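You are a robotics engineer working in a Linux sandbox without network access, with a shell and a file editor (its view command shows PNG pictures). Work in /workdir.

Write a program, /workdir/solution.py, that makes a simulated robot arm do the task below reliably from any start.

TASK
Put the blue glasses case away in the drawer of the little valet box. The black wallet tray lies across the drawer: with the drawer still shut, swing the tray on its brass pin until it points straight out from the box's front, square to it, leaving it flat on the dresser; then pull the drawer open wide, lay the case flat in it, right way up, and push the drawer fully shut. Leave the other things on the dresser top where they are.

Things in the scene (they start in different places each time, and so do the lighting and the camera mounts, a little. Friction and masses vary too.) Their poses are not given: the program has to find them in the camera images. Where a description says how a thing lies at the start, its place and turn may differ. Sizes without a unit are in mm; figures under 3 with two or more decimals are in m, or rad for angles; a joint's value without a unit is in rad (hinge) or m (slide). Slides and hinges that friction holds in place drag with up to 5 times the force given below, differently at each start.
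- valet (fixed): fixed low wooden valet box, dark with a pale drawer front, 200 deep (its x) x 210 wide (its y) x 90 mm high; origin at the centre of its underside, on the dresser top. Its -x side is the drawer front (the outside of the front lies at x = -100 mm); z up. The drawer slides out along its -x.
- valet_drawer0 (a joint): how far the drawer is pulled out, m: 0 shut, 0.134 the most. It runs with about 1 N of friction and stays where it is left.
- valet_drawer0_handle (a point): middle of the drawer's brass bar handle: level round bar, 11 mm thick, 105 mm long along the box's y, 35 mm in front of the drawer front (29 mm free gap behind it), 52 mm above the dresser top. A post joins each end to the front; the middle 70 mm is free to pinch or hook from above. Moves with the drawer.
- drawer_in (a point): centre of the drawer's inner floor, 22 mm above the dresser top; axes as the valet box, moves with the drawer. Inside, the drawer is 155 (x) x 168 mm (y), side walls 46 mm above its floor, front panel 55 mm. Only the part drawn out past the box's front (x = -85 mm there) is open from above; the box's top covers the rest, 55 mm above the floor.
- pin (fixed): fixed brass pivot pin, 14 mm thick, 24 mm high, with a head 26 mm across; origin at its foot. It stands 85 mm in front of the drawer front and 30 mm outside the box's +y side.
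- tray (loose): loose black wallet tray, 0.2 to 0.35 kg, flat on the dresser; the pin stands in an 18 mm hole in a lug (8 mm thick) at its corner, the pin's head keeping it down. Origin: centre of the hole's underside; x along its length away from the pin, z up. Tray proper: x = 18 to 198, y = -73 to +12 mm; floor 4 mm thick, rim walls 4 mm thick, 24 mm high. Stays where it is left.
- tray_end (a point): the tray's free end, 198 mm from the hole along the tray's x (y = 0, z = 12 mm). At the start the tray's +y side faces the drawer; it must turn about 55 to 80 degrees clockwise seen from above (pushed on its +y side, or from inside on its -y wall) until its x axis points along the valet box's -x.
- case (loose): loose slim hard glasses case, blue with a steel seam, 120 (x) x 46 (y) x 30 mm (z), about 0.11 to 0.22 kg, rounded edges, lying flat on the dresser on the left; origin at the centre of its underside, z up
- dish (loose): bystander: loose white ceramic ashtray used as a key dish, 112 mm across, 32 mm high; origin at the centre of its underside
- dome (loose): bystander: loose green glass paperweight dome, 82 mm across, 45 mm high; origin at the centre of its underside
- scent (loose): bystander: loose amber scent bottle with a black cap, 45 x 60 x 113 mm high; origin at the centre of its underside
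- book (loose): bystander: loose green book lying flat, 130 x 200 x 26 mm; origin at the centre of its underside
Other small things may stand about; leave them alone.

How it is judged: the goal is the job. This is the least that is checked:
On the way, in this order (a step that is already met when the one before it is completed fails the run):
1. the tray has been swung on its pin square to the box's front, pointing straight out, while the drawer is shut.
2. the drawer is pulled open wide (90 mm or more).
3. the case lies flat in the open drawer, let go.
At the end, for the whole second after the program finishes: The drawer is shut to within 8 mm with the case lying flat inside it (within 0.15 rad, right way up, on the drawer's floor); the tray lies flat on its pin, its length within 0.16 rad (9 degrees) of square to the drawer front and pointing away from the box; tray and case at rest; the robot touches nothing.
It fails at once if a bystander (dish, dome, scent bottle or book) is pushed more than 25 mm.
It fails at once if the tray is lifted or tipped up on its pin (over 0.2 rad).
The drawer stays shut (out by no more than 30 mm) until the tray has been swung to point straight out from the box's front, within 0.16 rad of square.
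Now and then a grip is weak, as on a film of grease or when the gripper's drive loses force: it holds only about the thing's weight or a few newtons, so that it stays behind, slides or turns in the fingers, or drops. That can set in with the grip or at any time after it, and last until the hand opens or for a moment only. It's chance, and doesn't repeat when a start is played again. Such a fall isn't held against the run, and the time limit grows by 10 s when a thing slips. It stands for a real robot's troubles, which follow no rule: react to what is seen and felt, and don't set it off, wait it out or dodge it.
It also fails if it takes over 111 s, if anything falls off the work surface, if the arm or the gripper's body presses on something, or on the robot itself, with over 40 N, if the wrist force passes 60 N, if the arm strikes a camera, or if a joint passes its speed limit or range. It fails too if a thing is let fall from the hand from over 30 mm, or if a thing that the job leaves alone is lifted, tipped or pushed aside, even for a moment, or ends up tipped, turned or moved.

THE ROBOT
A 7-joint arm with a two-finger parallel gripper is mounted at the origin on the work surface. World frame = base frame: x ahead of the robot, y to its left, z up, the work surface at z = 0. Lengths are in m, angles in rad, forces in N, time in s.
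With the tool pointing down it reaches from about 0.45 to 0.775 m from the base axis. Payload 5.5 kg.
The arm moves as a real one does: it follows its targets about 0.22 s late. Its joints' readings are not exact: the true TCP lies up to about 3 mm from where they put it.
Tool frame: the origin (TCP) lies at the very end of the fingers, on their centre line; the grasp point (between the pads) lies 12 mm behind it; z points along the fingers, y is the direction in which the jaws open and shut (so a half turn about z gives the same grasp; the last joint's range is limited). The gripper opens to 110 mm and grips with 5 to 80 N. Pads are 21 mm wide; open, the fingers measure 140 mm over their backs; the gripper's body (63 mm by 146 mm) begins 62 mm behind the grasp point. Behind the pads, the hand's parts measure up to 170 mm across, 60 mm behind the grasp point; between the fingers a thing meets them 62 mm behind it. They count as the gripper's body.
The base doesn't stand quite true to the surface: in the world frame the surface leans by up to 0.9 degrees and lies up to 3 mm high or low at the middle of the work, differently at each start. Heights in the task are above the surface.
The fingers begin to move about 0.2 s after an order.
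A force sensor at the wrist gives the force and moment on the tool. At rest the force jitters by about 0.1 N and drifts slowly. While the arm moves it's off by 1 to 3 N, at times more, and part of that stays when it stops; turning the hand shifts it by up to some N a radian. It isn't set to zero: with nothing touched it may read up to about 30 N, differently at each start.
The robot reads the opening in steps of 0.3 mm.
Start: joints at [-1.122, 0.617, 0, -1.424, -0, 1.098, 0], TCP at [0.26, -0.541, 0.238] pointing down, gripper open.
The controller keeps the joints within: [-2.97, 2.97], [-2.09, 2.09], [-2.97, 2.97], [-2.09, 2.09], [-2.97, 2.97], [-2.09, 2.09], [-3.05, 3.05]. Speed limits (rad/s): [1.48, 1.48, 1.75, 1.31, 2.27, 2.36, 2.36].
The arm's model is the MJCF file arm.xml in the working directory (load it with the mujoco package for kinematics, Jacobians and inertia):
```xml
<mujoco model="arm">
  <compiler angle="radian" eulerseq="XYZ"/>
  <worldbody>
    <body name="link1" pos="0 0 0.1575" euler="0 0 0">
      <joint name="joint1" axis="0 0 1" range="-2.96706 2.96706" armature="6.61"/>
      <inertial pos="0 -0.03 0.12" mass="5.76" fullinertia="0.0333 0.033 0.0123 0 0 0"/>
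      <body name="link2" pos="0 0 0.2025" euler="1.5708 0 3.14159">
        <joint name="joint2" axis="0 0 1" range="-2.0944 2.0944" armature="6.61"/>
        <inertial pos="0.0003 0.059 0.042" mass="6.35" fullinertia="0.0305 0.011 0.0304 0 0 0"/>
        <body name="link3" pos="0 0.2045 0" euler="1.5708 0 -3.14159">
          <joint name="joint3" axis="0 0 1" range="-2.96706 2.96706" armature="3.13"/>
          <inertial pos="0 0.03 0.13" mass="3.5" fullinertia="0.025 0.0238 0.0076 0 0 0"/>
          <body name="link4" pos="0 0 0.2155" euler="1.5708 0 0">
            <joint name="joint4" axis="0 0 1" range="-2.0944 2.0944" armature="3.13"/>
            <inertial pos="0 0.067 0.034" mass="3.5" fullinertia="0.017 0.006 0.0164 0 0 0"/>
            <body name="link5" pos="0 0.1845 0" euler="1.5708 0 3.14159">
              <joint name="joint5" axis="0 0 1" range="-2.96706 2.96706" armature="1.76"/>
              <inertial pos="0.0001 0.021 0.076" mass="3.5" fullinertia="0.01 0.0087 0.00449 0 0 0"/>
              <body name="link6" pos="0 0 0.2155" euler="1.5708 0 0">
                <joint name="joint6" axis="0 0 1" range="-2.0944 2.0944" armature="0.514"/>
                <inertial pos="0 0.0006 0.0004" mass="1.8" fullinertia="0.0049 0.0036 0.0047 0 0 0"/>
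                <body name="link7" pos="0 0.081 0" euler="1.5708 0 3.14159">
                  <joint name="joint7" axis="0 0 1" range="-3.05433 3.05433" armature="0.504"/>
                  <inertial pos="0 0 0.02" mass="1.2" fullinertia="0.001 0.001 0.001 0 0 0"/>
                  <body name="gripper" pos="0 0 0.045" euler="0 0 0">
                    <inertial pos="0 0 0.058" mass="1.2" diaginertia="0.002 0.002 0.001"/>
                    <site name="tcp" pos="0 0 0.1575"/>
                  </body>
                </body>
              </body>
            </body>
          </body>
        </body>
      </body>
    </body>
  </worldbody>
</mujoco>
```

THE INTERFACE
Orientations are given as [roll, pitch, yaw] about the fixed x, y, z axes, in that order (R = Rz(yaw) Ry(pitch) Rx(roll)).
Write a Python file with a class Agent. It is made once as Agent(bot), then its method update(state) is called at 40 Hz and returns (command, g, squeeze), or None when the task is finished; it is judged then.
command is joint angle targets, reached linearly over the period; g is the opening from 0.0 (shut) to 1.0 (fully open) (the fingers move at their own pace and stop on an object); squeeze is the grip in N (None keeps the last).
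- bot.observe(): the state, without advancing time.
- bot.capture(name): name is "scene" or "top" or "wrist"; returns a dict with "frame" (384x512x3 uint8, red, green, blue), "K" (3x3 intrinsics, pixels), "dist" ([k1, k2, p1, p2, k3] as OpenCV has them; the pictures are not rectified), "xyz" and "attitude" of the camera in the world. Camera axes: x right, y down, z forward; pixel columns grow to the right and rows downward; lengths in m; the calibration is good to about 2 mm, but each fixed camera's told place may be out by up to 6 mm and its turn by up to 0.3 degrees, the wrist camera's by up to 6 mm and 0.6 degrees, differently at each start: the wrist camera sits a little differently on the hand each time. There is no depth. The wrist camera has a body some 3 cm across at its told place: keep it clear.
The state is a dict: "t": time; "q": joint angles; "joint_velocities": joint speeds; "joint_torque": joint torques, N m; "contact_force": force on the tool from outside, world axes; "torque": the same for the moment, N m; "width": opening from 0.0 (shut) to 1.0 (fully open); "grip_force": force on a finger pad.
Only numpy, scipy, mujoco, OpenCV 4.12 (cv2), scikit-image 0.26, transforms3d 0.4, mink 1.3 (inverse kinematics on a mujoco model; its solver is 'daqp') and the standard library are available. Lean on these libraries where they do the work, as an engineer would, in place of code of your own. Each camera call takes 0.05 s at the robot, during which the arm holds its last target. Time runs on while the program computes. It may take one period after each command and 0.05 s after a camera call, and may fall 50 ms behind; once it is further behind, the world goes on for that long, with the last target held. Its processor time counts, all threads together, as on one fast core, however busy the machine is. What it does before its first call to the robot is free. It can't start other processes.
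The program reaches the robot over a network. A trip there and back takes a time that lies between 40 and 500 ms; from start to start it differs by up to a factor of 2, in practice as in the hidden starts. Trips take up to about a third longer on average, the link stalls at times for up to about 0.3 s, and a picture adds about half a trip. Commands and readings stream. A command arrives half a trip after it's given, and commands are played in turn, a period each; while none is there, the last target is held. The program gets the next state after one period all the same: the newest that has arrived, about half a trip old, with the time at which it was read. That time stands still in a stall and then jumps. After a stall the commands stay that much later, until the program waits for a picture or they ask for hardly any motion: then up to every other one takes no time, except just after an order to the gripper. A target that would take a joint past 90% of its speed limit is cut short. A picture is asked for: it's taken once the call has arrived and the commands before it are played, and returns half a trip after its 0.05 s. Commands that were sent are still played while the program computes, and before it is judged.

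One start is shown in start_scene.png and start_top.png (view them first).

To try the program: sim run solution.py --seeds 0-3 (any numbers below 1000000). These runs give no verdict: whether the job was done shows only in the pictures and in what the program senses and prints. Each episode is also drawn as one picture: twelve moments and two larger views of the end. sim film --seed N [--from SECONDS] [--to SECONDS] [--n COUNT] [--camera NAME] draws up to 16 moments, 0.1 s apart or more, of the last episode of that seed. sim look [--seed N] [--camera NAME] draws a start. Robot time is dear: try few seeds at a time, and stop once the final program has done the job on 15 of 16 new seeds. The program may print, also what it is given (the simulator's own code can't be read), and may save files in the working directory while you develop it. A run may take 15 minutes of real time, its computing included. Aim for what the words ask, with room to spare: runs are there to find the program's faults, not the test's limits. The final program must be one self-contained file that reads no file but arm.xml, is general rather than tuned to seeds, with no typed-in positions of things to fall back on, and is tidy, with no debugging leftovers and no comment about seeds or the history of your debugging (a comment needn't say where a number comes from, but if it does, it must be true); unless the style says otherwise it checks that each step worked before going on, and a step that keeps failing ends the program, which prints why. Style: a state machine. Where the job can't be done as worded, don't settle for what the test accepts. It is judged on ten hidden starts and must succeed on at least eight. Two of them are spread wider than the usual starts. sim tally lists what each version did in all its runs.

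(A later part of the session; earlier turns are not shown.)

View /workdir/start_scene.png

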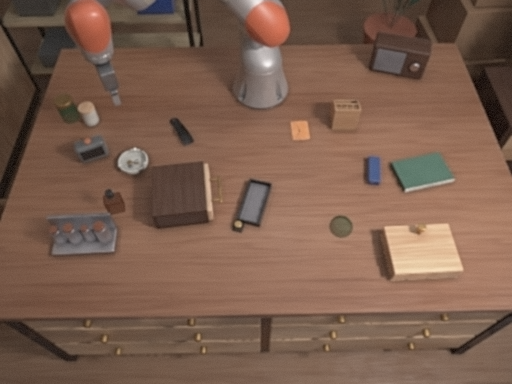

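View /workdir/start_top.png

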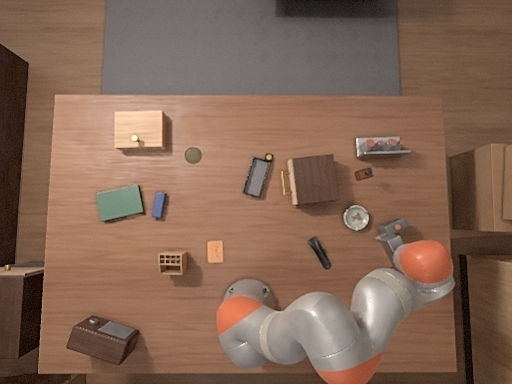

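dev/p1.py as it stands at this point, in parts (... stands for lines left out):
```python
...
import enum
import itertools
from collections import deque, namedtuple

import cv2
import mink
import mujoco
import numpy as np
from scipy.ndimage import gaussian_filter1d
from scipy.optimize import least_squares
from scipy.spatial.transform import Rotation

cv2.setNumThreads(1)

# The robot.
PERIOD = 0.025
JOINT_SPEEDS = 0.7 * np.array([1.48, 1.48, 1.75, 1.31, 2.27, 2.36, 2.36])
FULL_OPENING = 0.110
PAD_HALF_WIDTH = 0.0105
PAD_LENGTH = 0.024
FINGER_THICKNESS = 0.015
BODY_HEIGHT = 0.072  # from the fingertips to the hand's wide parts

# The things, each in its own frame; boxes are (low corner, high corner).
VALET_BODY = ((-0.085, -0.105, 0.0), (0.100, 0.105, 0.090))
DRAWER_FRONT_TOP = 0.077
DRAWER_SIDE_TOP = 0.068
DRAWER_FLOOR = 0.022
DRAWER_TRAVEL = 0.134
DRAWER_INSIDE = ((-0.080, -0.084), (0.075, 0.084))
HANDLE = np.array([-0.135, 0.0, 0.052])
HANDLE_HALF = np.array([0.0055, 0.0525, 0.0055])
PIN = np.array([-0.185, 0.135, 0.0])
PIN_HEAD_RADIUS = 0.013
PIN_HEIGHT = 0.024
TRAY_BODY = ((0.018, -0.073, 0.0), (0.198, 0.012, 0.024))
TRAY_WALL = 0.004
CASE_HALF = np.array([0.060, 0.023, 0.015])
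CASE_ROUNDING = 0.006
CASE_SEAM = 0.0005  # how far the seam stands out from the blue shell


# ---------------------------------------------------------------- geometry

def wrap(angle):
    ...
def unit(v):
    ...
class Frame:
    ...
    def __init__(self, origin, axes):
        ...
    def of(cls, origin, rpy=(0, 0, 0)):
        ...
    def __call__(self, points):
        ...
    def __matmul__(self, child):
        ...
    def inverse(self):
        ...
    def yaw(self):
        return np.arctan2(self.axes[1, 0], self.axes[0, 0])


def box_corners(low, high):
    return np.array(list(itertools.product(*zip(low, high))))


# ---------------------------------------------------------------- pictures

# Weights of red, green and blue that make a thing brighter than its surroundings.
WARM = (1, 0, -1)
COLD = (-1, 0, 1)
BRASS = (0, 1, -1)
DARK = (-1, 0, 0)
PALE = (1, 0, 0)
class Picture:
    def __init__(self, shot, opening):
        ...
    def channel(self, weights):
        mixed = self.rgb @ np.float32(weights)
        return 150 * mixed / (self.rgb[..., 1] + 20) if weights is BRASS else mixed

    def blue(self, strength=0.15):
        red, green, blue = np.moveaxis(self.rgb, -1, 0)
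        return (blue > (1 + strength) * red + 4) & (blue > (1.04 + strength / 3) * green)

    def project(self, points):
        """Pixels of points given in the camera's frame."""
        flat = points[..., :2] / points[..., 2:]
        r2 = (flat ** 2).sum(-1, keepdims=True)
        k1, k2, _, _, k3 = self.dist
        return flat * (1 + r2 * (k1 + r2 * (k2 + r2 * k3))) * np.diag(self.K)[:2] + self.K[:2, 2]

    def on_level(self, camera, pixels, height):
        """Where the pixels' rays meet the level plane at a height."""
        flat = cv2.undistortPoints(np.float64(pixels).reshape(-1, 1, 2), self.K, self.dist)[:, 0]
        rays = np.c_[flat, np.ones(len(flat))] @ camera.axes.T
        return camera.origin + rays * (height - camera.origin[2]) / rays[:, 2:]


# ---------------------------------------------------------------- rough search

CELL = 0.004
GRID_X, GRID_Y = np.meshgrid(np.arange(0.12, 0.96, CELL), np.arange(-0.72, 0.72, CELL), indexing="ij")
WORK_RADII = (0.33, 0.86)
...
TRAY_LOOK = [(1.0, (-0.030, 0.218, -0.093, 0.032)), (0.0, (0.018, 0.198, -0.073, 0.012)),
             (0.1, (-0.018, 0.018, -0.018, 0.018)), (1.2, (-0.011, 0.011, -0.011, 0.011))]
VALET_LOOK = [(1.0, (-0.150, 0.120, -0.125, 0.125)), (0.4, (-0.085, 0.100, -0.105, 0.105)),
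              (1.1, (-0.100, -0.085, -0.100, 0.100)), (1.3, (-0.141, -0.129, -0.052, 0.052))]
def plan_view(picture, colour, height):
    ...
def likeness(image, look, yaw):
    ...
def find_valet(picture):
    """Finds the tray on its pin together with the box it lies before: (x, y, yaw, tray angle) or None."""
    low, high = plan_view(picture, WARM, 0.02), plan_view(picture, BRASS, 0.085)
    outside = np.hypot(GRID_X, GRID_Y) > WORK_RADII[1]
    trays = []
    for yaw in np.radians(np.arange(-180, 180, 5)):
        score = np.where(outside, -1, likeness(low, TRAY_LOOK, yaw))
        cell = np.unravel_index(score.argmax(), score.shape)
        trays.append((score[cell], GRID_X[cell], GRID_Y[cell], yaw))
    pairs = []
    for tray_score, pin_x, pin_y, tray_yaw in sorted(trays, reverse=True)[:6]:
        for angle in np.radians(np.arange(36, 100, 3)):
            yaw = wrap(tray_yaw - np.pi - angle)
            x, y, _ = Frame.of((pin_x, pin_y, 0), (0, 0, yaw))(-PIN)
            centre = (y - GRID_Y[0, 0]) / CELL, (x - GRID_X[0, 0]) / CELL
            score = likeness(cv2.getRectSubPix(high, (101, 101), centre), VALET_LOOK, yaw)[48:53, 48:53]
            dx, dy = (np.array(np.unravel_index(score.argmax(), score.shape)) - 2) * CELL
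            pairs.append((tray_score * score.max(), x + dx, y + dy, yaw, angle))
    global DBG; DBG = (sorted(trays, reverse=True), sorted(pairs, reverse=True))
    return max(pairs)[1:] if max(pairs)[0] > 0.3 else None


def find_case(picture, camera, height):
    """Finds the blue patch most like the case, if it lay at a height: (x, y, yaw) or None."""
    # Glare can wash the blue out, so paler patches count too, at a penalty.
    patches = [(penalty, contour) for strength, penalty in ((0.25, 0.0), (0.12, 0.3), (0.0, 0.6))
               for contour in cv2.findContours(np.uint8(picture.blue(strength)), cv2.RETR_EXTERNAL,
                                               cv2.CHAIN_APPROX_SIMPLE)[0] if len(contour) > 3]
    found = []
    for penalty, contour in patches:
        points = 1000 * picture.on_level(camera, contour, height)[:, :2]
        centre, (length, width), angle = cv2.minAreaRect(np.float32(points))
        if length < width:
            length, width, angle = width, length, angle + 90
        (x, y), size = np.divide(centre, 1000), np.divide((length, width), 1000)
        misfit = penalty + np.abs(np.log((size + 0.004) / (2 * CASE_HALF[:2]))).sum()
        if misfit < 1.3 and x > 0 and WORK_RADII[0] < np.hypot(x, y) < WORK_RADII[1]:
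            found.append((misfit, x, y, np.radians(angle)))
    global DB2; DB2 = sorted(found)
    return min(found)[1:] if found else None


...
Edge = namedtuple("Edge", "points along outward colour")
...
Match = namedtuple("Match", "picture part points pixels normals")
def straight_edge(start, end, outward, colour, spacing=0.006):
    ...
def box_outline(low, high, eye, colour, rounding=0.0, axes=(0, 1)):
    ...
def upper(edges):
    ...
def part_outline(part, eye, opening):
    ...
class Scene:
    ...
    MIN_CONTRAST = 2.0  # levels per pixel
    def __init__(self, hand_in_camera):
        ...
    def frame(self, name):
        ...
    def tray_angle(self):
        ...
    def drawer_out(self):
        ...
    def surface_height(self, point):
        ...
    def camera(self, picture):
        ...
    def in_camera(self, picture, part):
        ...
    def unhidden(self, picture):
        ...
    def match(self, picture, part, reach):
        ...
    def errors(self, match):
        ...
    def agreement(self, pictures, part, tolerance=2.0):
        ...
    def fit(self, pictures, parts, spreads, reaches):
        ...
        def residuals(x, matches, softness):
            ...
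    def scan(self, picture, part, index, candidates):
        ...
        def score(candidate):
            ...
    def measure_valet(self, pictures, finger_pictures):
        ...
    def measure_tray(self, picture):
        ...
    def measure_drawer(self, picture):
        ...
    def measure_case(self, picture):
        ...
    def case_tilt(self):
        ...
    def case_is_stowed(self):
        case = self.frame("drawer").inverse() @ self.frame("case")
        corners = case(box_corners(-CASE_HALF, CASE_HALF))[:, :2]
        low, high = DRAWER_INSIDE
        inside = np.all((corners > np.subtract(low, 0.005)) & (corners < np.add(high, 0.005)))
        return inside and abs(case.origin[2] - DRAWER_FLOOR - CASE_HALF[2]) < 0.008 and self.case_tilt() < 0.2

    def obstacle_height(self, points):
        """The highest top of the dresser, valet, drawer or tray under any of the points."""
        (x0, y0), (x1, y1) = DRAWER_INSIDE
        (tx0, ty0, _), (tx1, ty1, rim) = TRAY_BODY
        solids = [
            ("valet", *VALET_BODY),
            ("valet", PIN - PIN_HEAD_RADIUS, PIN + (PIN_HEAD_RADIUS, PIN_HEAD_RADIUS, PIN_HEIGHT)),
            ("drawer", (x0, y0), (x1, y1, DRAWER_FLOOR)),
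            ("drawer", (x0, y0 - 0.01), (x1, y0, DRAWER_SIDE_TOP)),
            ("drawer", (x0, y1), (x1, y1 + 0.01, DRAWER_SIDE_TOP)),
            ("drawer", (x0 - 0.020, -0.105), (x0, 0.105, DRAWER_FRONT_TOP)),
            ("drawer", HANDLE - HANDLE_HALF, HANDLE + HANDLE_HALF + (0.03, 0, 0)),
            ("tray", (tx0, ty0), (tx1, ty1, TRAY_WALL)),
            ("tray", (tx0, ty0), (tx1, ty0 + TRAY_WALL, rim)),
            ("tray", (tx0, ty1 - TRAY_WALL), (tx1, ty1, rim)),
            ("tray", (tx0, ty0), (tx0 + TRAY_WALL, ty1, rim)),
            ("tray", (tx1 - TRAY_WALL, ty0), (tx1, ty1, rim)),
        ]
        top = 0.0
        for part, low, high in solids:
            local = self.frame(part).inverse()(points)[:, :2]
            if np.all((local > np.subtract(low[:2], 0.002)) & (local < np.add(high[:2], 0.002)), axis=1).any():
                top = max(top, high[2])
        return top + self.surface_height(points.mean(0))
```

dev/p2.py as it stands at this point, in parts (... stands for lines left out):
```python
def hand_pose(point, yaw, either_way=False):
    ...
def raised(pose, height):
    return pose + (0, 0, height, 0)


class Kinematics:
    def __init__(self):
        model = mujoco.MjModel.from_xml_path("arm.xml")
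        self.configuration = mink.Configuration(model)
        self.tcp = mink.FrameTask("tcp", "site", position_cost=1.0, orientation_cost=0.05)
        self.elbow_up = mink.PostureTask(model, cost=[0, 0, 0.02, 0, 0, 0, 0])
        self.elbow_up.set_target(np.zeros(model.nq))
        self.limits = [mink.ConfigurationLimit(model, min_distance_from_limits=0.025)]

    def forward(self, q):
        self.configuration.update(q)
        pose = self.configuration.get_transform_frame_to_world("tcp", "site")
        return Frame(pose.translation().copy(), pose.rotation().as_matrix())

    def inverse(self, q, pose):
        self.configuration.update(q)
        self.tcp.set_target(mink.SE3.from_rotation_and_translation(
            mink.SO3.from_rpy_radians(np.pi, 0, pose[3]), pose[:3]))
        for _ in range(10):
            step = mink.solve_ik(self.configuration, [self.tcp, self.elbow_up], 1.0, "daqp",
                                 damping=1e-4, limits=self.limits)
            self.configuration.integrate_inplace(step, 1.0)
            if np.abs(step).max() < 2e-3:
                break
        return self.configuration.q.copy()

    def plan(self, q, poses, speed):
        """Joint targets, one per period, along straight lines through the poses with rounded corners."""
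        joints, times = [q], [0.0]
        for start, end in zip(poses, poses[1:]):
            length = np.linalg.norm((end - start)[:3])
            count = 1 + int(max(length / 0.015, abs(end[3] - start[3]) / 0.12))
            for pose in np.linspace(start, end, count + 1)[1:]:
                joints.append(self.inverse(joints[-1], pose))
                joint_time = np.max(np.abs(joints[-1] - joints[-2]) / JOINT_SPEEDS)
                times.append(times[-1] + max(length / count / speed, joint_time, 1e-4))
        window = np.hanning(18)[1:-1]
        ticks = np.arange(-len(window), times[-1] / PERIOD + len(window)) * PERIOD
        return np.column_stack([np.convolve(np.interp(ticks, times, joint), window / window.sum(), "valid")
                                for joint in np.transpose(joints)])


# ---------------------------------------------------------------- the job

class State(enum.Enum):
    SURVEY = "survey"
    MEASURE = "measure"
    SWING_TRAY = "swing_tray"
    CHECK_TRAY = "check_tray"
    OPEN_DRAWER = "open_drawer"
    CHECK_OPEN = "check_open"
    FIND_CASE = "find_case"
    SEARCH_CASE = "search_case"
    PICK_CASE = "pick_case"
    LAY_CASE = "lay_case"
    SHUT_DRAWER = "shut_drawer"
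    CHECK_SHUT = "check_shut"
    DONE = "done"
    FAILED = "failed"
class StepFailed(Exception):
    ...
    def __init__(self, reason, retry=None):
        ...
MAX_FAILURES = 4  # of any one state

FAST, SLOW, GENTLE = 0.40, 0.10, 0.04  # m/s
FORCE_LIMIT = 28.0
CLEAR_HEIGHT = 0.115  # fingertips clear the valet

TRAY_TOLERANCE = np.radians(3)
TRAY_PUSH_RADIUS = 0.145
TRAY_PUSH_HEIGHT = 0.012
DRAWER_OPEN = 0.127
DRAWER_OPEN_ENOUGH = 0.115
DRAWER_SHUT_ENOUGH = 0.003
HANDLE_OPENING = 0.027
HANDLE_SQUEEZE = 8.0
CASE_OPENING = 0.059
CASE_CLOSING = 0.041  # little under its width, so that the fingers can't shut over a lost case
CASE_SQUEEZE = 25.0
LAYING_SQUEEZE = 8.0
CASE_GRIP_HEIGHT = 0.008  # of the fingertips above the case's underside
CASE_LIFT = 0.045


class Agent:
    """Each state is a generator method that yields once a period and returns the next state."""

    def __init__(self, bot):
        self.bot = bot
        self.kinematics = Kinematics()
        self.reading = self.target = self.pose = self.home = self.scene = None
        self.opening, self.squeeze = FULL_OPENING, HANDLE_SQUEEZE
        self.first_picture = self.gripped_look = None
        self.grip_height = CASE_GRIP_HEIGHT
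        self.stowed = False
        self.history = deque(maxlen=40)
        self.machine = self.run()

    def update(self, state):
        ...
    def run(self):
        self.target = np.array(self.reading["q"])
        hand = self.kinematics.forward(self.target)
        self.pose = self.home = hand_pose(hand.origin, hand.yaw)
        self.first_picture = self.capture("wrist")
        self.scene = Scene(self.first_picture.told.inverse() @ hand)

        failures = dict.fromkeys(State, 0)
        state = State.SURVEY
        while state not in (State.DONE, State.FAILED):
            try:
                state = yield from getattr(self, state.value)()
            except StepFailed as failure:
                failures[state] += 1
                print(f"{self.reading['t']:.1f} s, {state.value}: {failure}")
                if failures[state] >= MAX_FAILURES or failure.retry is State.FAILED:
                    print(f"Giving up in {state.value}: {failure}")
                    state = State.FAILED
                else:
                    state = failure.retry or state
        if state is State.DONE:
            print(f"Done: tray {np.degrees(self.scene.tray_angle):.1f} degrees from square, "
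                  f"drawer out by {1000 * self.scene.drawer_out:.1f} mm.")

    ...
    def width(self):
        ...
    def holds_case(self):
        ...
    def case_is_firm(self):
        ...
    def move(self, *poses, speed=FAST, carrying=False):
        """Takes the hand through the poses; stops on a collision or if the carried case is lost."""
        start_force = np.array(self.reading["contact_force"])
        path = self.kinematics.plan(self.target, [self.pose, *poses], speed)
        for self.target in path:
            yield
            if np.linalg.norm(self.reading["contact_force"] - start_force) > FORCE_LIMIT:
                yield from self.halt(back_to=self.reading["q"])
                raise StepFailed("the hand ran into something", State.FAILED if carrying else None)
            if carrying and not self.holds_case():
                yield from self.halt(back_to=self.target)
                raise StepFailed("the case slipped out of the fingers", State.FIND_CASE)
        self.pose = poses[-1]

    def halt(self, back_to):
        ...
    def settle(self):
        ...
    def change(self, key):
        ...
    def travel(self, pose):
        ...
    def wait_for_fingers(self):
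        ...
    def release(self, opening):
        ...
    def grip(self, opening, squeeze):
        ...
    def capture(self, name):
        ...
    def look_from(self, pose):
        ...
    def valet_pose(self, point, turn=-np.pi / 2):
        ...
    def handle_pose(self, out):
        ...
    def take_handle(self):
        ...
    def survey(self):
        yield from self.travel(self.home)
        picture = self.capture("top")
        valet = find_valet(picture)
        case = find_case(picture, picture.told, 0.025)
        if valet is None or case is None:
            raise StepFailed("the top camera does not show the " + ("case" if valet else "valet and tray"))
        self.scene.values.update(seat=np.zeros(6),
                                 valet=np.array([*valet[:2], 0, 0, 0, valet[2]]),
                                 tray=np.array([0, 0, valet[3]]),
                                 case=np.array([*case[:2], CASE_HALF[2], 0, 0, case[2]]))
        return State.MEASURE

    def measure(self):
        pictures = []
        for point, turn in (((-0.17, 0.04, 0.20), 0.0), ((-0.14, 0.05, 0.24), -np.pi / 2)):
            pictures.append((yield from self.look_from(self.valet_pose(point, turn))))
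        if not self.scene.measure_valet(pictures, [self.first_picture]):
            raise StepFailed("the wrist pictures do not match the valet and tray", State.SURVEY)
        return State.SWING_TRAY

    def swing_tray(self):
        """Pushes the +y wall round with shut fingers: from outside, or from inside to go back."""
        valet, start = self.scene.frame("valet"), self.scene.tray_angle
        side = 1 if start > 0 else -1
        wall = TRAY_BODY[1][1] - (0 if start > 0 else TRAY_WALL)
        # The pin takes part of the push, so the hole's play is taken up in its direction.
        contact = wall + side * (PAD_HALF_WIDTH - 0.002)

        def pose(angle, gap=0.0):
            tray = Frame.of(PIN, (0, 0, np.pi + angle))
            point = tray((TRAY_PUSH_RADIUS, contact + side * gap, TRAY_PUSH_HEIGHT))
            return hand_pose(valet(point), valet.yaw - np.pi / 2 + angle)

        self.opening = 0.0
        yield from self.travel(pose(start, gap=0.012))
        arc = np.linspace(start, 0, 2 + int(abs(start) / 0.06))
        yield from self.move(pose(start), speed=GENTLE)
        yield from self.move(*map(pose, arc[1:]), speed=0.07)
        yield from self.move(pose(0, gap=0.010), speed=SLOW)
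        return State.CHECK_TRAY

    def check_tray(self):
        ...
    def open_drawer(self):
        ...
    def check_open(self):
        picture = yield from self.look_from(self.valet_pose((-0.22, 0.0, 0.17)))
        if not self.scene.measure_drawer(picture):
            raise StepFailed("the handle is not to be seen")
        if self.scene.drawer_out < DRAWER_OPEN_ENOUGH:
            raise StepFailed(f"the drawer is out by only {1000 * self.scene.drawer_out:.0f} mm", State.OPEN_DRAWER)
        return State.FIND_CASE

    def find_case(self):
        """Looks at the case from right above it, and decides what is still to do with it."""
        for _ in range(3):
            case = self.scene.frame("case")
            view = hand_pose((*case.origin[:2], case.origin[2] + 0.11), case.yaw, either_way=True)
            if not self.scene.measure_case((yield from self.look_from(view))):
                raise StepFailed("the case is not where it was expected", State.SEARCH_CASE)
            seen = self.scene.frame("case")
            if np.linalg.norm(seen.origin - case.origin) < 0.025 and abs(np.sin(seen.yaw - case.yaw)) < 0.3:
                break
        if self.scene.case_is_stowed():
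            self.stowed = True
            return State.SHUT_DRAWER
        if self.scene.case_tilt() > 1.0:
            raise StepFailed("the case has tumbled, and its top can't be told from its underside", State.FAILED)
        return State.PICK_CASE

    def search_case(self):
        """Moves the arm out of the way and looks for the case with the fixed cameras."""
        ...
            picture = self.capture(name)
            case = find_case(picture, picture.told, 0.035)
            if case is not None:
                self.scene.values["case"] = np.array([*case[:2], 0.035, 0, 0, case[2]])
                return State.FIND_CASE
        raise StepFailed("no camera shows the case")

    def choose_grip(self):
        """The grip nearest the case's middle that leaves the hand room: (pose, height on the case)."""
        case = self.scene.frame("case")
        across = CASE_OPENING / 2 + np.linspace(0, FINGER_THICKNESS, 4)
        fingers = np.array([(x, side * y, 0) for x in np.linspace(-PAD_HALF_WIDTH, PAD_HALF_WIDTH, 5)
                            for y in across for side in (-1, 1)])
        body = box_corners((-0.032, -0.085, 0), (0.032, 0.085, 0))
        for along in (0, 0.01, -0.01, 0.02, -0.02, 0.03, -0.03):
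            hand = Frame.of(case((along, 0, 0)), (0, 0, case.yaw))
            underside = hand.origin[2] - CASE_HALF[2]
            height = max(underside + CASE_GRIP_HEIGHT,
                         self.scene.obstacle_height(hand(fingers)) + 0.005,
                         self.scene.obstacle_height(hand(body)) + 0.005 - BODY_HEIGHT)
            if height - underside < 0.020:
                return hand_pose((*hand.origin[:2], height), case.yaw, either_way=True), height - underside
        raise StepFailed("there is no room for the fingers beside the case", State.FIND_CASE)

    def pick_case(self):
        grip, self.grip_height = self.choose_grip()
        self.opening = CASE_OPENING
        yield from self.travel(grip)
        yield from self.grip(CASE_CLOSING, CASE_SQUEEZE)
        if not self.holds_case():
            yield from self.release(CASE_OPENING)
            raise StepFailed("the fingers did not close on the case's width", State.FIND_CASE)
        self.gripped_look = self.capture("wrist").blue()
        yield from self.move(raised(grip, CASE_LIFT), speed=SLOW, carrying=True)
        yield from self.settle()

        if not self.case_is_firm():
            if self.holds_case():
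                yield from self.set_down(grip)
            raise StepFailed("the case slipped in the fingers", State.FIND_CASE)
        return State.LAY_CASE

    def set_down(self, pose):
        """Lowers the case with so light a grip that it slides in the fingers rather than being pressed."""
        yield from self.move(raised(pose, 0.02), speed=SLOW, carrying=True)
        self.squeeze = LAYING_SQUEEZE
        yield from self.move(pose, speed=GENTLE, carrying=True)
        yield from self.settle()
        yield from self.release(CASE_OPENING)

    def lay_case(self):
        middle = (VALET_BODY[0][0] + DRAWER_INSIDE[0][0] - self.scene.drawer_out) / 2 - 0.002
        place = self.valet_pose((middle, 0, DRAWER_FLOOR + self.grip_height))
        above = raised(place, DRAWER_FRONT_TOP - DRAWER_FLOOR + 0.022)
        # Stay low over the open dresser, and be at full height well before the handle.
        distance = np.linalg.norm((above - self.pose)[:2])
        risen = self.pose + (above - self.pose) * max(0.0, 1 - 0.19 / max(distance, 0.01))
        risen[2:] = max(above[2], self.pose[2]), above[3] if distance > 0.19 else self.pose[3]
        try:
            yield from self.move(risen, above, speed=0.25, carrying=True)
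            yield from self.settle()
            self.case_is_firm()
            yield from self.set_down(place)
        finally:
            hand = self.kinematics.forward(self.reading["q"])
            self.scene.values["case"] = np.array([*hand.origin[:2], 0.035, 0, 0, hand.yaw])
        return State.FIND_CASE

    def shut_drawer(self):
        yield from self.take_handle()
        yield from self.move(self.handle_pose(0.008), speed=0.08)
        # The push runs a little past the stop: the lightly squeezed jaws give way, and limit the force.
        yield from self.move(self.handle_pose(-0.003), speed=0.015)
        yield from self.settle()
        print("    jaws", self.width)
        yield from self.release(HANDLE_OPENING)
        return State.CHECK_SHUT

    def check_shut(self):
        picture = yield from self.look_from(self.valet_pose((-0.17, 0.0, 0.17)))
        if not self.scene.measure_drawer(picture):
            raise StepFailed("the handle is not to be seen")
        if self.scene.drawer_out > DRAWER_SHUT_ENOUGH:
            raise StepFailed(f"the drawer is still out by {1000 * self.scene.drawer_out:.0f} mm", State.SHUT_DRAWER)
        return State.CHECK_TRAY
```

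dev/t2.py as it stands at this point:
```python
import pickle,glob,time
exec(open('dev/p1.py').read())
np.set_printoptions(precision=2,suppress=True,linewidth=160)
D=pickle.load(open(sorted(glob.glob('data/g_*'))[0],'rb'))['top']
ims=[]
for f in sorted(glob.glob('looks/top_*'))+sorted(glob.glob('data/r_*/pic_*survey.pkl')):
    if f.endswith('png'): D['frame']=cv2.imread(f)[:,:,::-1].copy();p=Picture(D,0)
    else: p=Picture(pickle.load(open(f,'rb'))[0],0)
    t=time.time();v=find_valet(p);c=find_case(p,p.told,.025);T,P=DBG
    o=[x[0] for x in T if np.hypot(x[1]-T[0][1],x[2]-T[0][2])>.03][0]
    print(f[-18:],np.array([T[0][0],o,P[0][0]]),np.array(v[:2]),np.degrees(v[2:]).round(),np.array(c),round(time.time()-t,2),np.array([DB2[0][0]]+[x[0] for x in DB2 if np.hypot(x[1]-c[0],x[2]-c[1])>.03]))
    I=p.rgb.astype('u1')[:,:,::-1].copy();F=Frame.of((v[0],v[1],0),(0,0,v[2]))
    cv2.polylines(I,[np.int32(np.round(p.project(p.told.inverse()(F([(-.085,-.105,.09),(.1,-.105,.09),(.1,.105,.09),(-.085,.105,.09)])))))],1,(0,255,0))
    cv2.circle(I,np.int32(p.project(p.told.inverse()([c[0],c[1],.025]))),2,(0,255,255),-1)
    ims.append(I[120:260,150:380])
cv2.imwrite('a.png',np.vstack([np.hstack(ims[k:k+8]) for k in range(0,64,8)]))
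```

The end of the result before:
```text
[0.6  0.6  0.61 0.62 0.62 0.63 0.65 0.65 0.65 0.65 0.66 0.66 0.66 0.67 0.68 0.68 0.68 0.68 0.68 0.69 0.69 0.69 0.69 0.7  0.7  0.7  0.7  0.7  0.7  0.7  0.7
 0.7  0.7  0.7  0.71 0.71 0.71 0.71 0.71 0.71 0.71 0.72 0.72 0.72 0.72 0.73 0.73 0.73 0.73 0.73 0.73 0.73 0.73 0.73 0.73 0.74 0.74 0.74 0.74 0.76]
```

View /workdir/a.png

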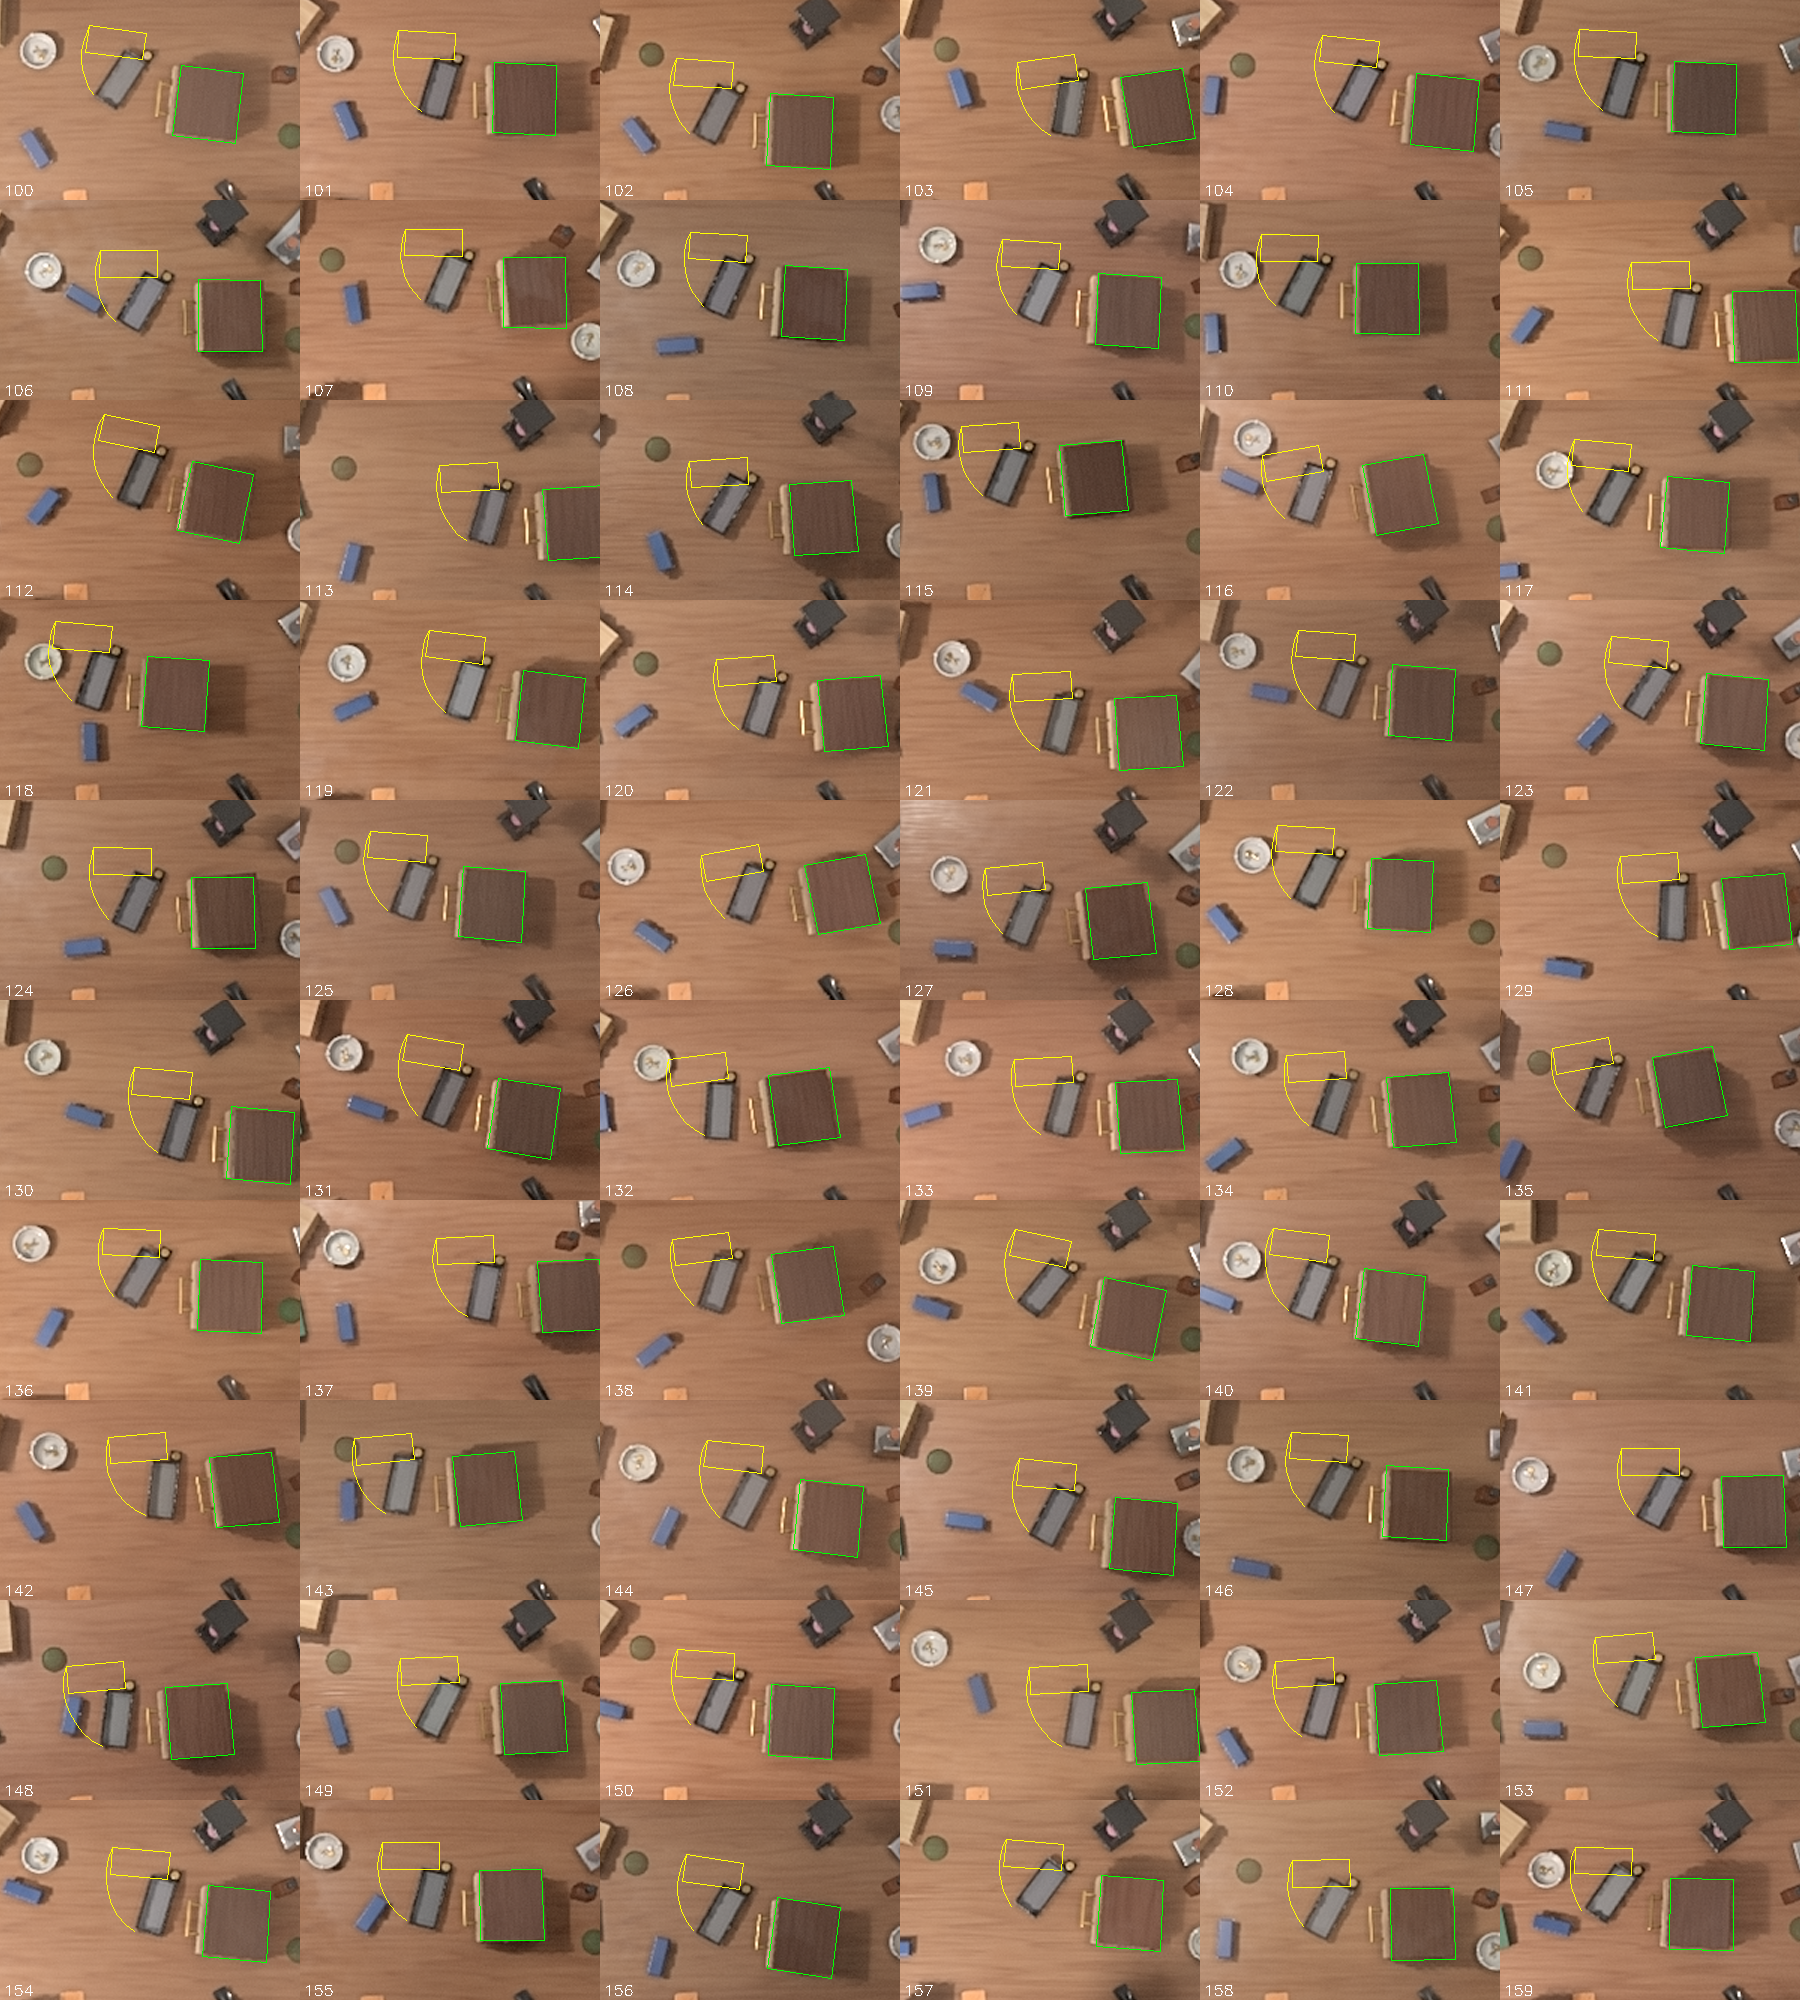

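```bash
cd /workdir; python - <<'E'
def rep(s,a,b):
    assert s.count(a)==1,a
    return s.replace(a,b)
s=open('dev/p1.py').read()
s=rep(s,"    global DB2; DB2 = sorted(found)\n","")
s=rep(s,"    global DBG; DBG = (sorted(trays, reverse=True), sorted(pairs, reverse=True))\n","")
s=rep(s,'''    def project(self, points):''','''    def not_wood(self):
        """Mask of the things that lack the dresser's red, which neither shadow nor glare takes away."""
        red, green, _ = np.moveaxis(self.rgb, -1, 0)
        excess = cv2.blur(red - green, (3, 3))
        share = excess / (red + 20)
        mask = (excess < 0.5 * np.percentile(excess, 70)) & (share < 0.55 * np.percentile(share, 70))
        return cv2.morphologyEx(np.uint8(mask), cv2.MORPH_OPEN, np.ones((3, 3))) > 0

    def contrasty(self):
        grey = cv2.GaussianBlur(np.log(self.rgb.mean(-1) + 10), (0, 0), 1.0)
        return cv2.morphologyEx(grey, cv2.MORPH_GRADIENT, np.ones((3, 3))) > 0.15

    def project(self, points):''')
s=rep(s,'''        return camera.origin + rays * (height - camera.origin[2]) / rays[:, 2:]
''','''        return camera.origin + rays * (height - camera.origin[2]) / rays[:, 2:]

    def mask_on_level(self, camera, mask, height):
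        if not mask.any():
            return np.zeros((0, 3))
        return self.on_level(camera, np.argwhere(mask)[:, ::-1], height)
''')
s=rep(s,'''# ---------------------------------------------------------------- pictures
''','''def depth_in(points, low, high):
    """How far points lie inside a box seen from above; negative outside it."""
    return np.minimum(points[..., :2] - low[:2], np.subtract(high[:2], points[..., :2])).min(-1)


def finger_marks():
    """Points under the fingers when they are opened for the case, in the hand's frame."""
    return np.array([(x, side * (CASE_OPENING / 2 + y), 0)
                     for x in np.linspace(-PAD_HALF_WIDTH, PAD_HALF_WIDTH, 5)
                     for y in np.linspace(0, FINGER_THICKNESS, 4) for side in (-1, 1)])


# ---------------------------------------------------------------- pictures
''')
s=rep(s,'''            local = self.frame(part).inverse()(points)[:, :2]
            if np.all((local > np.subtract(low[:2], 0.002)) & (local < np.add(high[:2], 0.002)), axis=1).any():
''','''            if depth_in(self.frame(part).inverse()(points), low, high).max() > -0.002:
''')
s=rep(s,'''        corners = case(box_corners(-CASE_HALF, CASE_HALF))[:, :2]
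        low, high = DRAWER_INSIDE
        inside = np.all((corners > np.subtract(low, 0.005)) & (corners < np.add(high, 0.005)))
''','''        inside = depth_in(case(box_corners(-CASE_HALF, CASE_HALF)), *DRAWER_INSIDE).min() > -0.006
''')
s+='''
    def depth_in_sweep(self, points, end=0.0):
        """How deep points lie in the room that the tray needs to swing to the end angle."""
        local = self.frame("valet").inverse()(points)
        angles = np.linspace(self.tray_angle, end, 2 + int(abs(self.tray_angle - end) / 0.01))
        return np.max([depth_in(Frame.of(PIN, (0, 0, np.pi + a)).inverse()(local), *TRAY_BODY) for a in angles], 0)

    def strangers(self, picture, camera, mask, margin):
        """Points of the things near the tray's sweep that are not the tray, the valet or the case."""
        near_case = cv2.dilate(np.uint8(picture.blue(0.05)), np.ones((5, 5)), iterations=2) > 0
        points = picture.mask_on_level(camera, mask & picture.not_wood() & ~near_case, TRAY_BODY[1][2])
        local = self.frame("valet").inverse()(points)
        radius = np.linalg.norm((local - PIN)[:, :2], axis=1)
        beside_tray = depth_in(self.frame("tray").inverse()(points), *TRAY_BODY) < -margin
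        return points[beside_tray & (local[:, 0] < PIN[0]) & (radius > 0.08) & (radius < 0.26)]

    def case_in_the_way(self, case, margin):
        """Whether the tray or the drawer would come near a case lying there, or the fingers beside it."""
        x, y = CASE_HALF[:2]
        sides = [(u * x, v * y, 0) for u in np.linspace(-1, 1, 13) for v in (-1, 0, 1)]
        points = Frame.of(case.origin, (0, 0, case.yaw))(np.vstack([sides, finger_marks()]))
        in_drawer_run = depth_in(self.frame("valet").inverse()(points), *DRAWER_RUN)
        return max(in_drawer_run.max(), self.depth_in_sweep(points).max()) > -margin

    def free_spot(self, top_picture):
        """The nearest bare place for the case that is out of the way, or None."""
        case = self.frame("case")
        taken = top_picture.mask_on_level(top_picture.told, top_picture.not_wood() | top_picture.contrasty(), 0.02)
        spots = np.stack([GRID_X, GRID_Y], -1)[::4, ::4].reshape(-1, 2)
        radius = np.linalg.norm(spots, axis=1)
        spots = spots[(radius > 0.44) & (radius < 0.72) & (KDTree(taken[:, :2]).query(spots)[0] > 0.085)]
        for spot in sorted(spots, key=lambda spot: np.linalg.norm(spot - case.origin[:2]))[:60]:
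            if not self.case_in_the_way(Frame((*spot, case.origin[2]), case.axes), 0.018):
                return spot
        return None
'''
s=rep(s,"from scipy.spatial.transform","from scipy.spatial import KDTree\nfrom scipy.spatial.transform")
s=rep(s,"HANDLE = np.array","DRAWER_RUN = ((-0.295, -0.105), (-0.085, 0.105))  # with the fingers on its handle\nHANDLE = np.array")
s=rep(s,"TRAY_WALL = 0.004","TRAY_WALL = 0.004\nTRAY_PLAY = 0.002")
s=rep(s,"BODY_HEIGHT =","CASE_OPENING = 0.059\nBODY_HEIGHT =")
open('dev/p1.py','w').write(s)

s=open('dev/p2.py').read()
s=rep(s,"CASE_OPENING = 0.059\n","")
s=rep(s,"CASE_LIFT = 0.045","CASE_LIFT = 0.050")
s=rep(s,'''    SWING_TRAY =''','''    CHECK_SWEEP = "check_sweep"
    SWING_TRAY =''')
s=rep(s,'''    LAY_CASE =''','''    MOVE_CASE_ASIDE = "move_case_aside"
    LAY_CASE =''')
s=rep(s,'''        self.first_picture = self.gripped_look = None
        self.grip_height = CASE_GRIP_HEIGHT
        self.stowed = False
''','''        self.first_picture = self.top_picture = self.case_picture = self.gripped_look = None
        self.tray_goal = 0.0
        self.grip_height = CASE_GRIP_HEIGHT
        self.opened = self.put_down = self.stowed = False
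''')
s=rep(s,'''        picture = self.capture("top")
        valet =''','''        picture = self.top_picture = self.capture("top")
        valet =''')
s=rep(s,'''        return State.SWING_TRAY

    def swing_tray''','''        return State.CHECK_SWEEP

    def check_sweep(self):
        """Makes sure that the tray can swing without shoving anything."""
        scene, top = self.scene, self.top_picture
        points = scene.strangers(top, top.told, True, margin=0.025)
        depths = scene.depth_in_sweep(points)
        if (depths > -0.022).sum() > 3:
            # From right above the nearest point, the thing's height does not shift its outline.
            x, y, _ = scene.frame("valet").inverse()(points[np.argsort(depths)[-4:]].mean(0))
            picture = yield from self.look_from(self.valet_pose((x, y - 0.045, 0.19)))
            points = scene.strangers(picture, scene.camera(picture), scene.unhidden(picture) > 0, margin=0.012)
            for self.tray_goal in (0.0, 0.7 * TRAY_TOLERANCE):
                depths = scene.depth_in_sweep(points, self.tray_goal)
                print("    sweep", len(points), np.sort(depths)[-5:] * 1e3)
                if (depths > TRAY_PLAY).sum() < 5:
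                    break
            else:
                raise StepFailed(f"a thing that must be left alone stands {1000 * depths.max():.0f} mm inside "
                                 "the tray's sweep, so the tray can't be swung without pushing it", State.FAILED)
        return State.FIND_CASE if scene.case_in_the_way(scene.frame("case"), 0.025) else State.SWING_TRAY

    def swing_tray''')
a=s.index("        valet, start = self.scene.frame(");b=s.index("        return State.CHECK_TRAY\n\n    def check_tray")
s=s[:a]+'''        valet, start, goal = self.scene.frame("valet"), self.scene.tray_angle, self.tray_goal
        side = 1 if start > goal else -1
        wall = TRAY_BODY[1][1] - (0 if side > 0 else TRAY_WALL)
        contact = wall + side * (PAD_HALF_WIDTH - TRAY_PLAY / 2)

        def pose(angle, gap=0.0):
            # Sliding inwards along the wall draws the tray in on its pin, which narrows its sweep.
            radius = TRAY_PUSH_RADIUS + 0.02 * angle
            point = Frame.of(PIN, (0, 0, np.pi + angle))((radius, contact + side * gap, TRAY_PUSH_HEIGHT))
            return hand_pose(valet(point), valet.yaw - np.pi / 2 + angle)

        self.opening = 0.0
        yield from self.travel(pose(start, gap=0.012))
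        arc = np.linspace(start, goal, 2 + int(abs(start - goal) / 0.06))
        yield from self.move(pose(start), speed=GENTLE)
        yield from self.move(*map(pose, arc[1:]), speed=0.07)
        yield from self.move(pose(goal, gap=0.010), speed=SLOW)
'''+s[b:]
s=rep(s,"TRAY_PUSH_RADIUS = 0.145","TRAY_PUSH_RADIUS = 0.140")
s=rep(s,'''        if not self.scene.measure_drawer(picture):
            raise StepFailed("the handle is not to be seen")
        if self.scene.drawer_out < DRAWER_OPEN_ENOUGH:
            raise StepFailed(f"the drawer is out by only {1000 * self.scene.drawer_out:.0f} mm", State.OPEN_DRAWER)
''','''        before = self.scene.drawer_out
        if not self.scene.measure_drawer(picture):
            if not self.opened:
                raise StepFailed("the handle is not to be seen")
            self.scene.values["drawer"][0] = before  # a fallen case may be lying on the handle
        if self.scene.drawer_out < DRAWER_OPEN_ENOUGH:
            raise StepFailed(f"the drawer is out by only {1000 * self.scene.drawer_out:.0f} mm", State.OPEN_DRAWER)
        self.opened = True
''')
s=rep(s,'''            if not self.scene.measure_case((yield from self.look_from(view))):
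''','''            self.case_picture = yield from self.look_from(view)
            if not self.scene.measure_case(self.case_picture):
                self.scene.values["case"] = np.array([*case.origin, 0, 0, case.yaw])
''')
s=rep(s,'''        if self.scene.case_is_stowed():
            self.stowed = True
            return State.SHUT_DRAWER
''','''        put_down, self.put_down = self.put_down, False
        if self.opened and self.scene.case_is_stowed():
            self.stowed = True
            return State.SHUT_DRAWER
''')
s=rep(s,'''State.FAILED)
        return State.PICK_CASE''','''State.FAILED)
        if not self.opened and not self.scene.case_in_the_way(self.scene.frame("case"), 0.005):
            return State.SWING_TRAY
        if put_down:
            raise StepFailed("the case does not lie where it should", State.PICK_CASE)
        return State.PICK_CASE''')
a=s.index("    def choose_grip");b=s.index("    def pick_case")
s=s[:a]+'''    def choose_grip(self):
        """The grip near the case's middle that leaves the hand most room: (pose, height on the case)."""
        scene, picture = self.scene, self.case_picture
        case, not_wood = scene.frame("case"), np.float32(picture.not_wood())
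        body = box_corners((-0.032, -0.085, 0), (0.032, 0.085, 0))
        grips = []
        for along in np.linspace(-0.03, 0.03, 7):
            hand = Frame.of(case((along, 0, 0)), (0, 0, case.yaw))
            fingers = hand(finger_marks())
            underside = hand.origin[2] - CASE_HALF[2]
            height = max(underside + CASE_GRIP_HEIGHT, scene.obstacle_height(fingers) + 0.005,
                         scene.obstacle_height(hand(body)) + 0.005 - BODY_HEIGHT)
            if height - underside < 0.020:
                pixels = np.float32(picture.project(scene.camera(picture).inverse()(fingers)))
                crowded = cv2.remap(not_wood, pixels[None], None, cv2.INTER_NEAREST).mean()
                pose = hand_pose((*hand.origin[:2], height), case.yaw, either_way=True)
                grips.append((crowded + 2 * abs(along), pose, height - underside))
        if not grips:
            raise StepFailed("there is no room for the fingers beside the case", State.FIND_CASE)
        return min(grips, key=lambda grip: grip[0])[1:]

'''+s[b:]
s=rep(s,"        return State.LAY_CASE\n","        return State.LAY_CASE if self.opened else State.MOVE_CASE_ASIDE\n")
a=s.index("    def lay_case");b=s.index("    def shut_drawer")
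s=s[:a]+'''    def carry(self, route, place):
        """Carries the case along a route and sets it down; it is next looked for under the hand."""
        try:
            yield from self.move(*route, speed=0.25, carrying=True)
            yield from self.settle()
            yield from self.set_down(place)
        finally:
            hand = self.kinematics.forward(self.reading["q"])
            self.scene.values["case"] = np.array([*hand.origin[:2], 0.03, 0, 0, hand.yaw])
        self.put_down = True

    def move_case_aside(self):
        spot = self.scene.free_spot(self.top_picture)
        if spot is None:
            yield from self.set_down(raised(self.pose, -CASE_LIFT))
            raise StepFailed("the case is in the way, and there is no free place for it", State.FAILED)
        place = np.array([*spot, self.scene.surface_height(spot) + self.grip_height, self.pose[3]])
        yield from self.carry([raised(place, CASE_LIFT)], place)
        return State.FIND_CASE

    def lay_case(self):
        middle = (VALET_BODY[0][0] + DRAWER_INSIDE[0][0] - self.scene.drawer_out) / 2 - 0.002
        place = self.valet_pose((middle, 0, DRAWER_FLOOR + self.grip_height))
        # A case that was picked up leaning hangs lower at one end.
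        hang = CASE_HALF[0] * abs(self.scene.frame("case").axes[2, 0])
        above = raised(place, DRAWER_FRONT_TOP - DRAWER_FLOOR + 0.022 + hang)
        # Stay low over the open dresser, and be at full height well before the handle.
        distance = np.linalg.norm((above - self.pose)[:2])
        risen = self.pose + (above - self.pose) * max(0.0, 1 - 0.19 / max(distance, 0.01))
        risen[2] = max(above[2], self.pose[2])
        yield from self.carry([risen, above], place)
        return State.FIND_CASE

'''+s[b:]
s=rep(s,'''raise StepFailed("the case slipped out of the fingers", State.FIND_CASE)''','''raise StepFailed("the case slipped out of the fingers",
                                 State.CHECK_OPEN if self.opened else State.FIND_CASE)''')
open('dev/p2.py','w').write(s)
E
cat > dev/t4.py <<'E'
import pickle,glob,time,sys
exec(open('dev/p1.py').read())
np.set_printoptions(precision=2,suppress=True,linewidth=160)
D=pickle.load(open(sorted(glob.glob('data/g_*'))[0],'rb'))['top']
ims=[]
for f in sorted(glob.glob('looks/top_*')):
    D['frame']=cv2.imread(f)[:,:,::-1].copy();p=Picture(D,0)
    v=find_valet(p);c=find_case(p,p.told,.025);S=Scene(None)
    S.values.update(valet=np.array([*v[:2],0,0,0,v[2]]),tray=np.array([0,0,v[3]]),case=np.array([*c[:2],.015,0,0,c[2]]))
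    t=time.time();P=S.strangers(p,p.told,True,.025);d=S.depth_in_sweep(P);near=S.case_in_the_way(S.frame('case'),.025);way=S.case_in_the_way(S.frame('case'),.005)
    spot=S.free_spot(p)
    if (d>-.022).sum()>3 or near or spot is None:
        print(f[-7:-4],(d>-.022).sum(),len(d) and round(d.max()*1e3),near,way,spot,round(time.time()-t,2))
        I=D['frame'][:,:,::-1].copy();I[p.contrasty()]=(0,0,255);I[p.not_wood()]=(255,0,0)
        if spot is not None: cv2.circle(I,np.int32(p.project(p.told.inverse()([*spot,0]))),14,(0,255,0))
        I=I[100:300,100:400].copy();cv2.putText(I,f[-7:-4],(3,195),0,.5,(255,255,255));ims.append(I)
while len(ims)%6: ims.append(ims[0]*0)
cv2.imwrite('a.png',np.vstack([np.hstack(ims[k:k+6]) for k in range(0,len(ims),6)]))
E
python dev/t4.py
```

View /workdir/a.png

```text
106 0 0 True True [0.47 0.18] 0.08
110 92 0 False False [0.47 0.21] 0.06
116 31 -7 True True [0.52 0.3 ] 0.06
117 145 10 False False [0.25 0.38] 0.07
118 259 31 True True [0.44 0.22] 0.07
121 0 0 True False [0.49 0.19] 0.06
122 0 0 True False [0.49 0.18] 0.06
128 72 -3 False False [0.44 0.16] 0.06
132 121 9 False False [0.54 0.24] 0.07
140 31 -13 False False [0.44 0.29] 0.07
143 49 -1 True True [0.44 0.3 ] 0.07
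148 11 -14 True True [0.54 0.29] 0.07
155 0 0 True True [0.57 0.29] 0.06
159 18 -18 False False [0.39 0.26] 0.07
```

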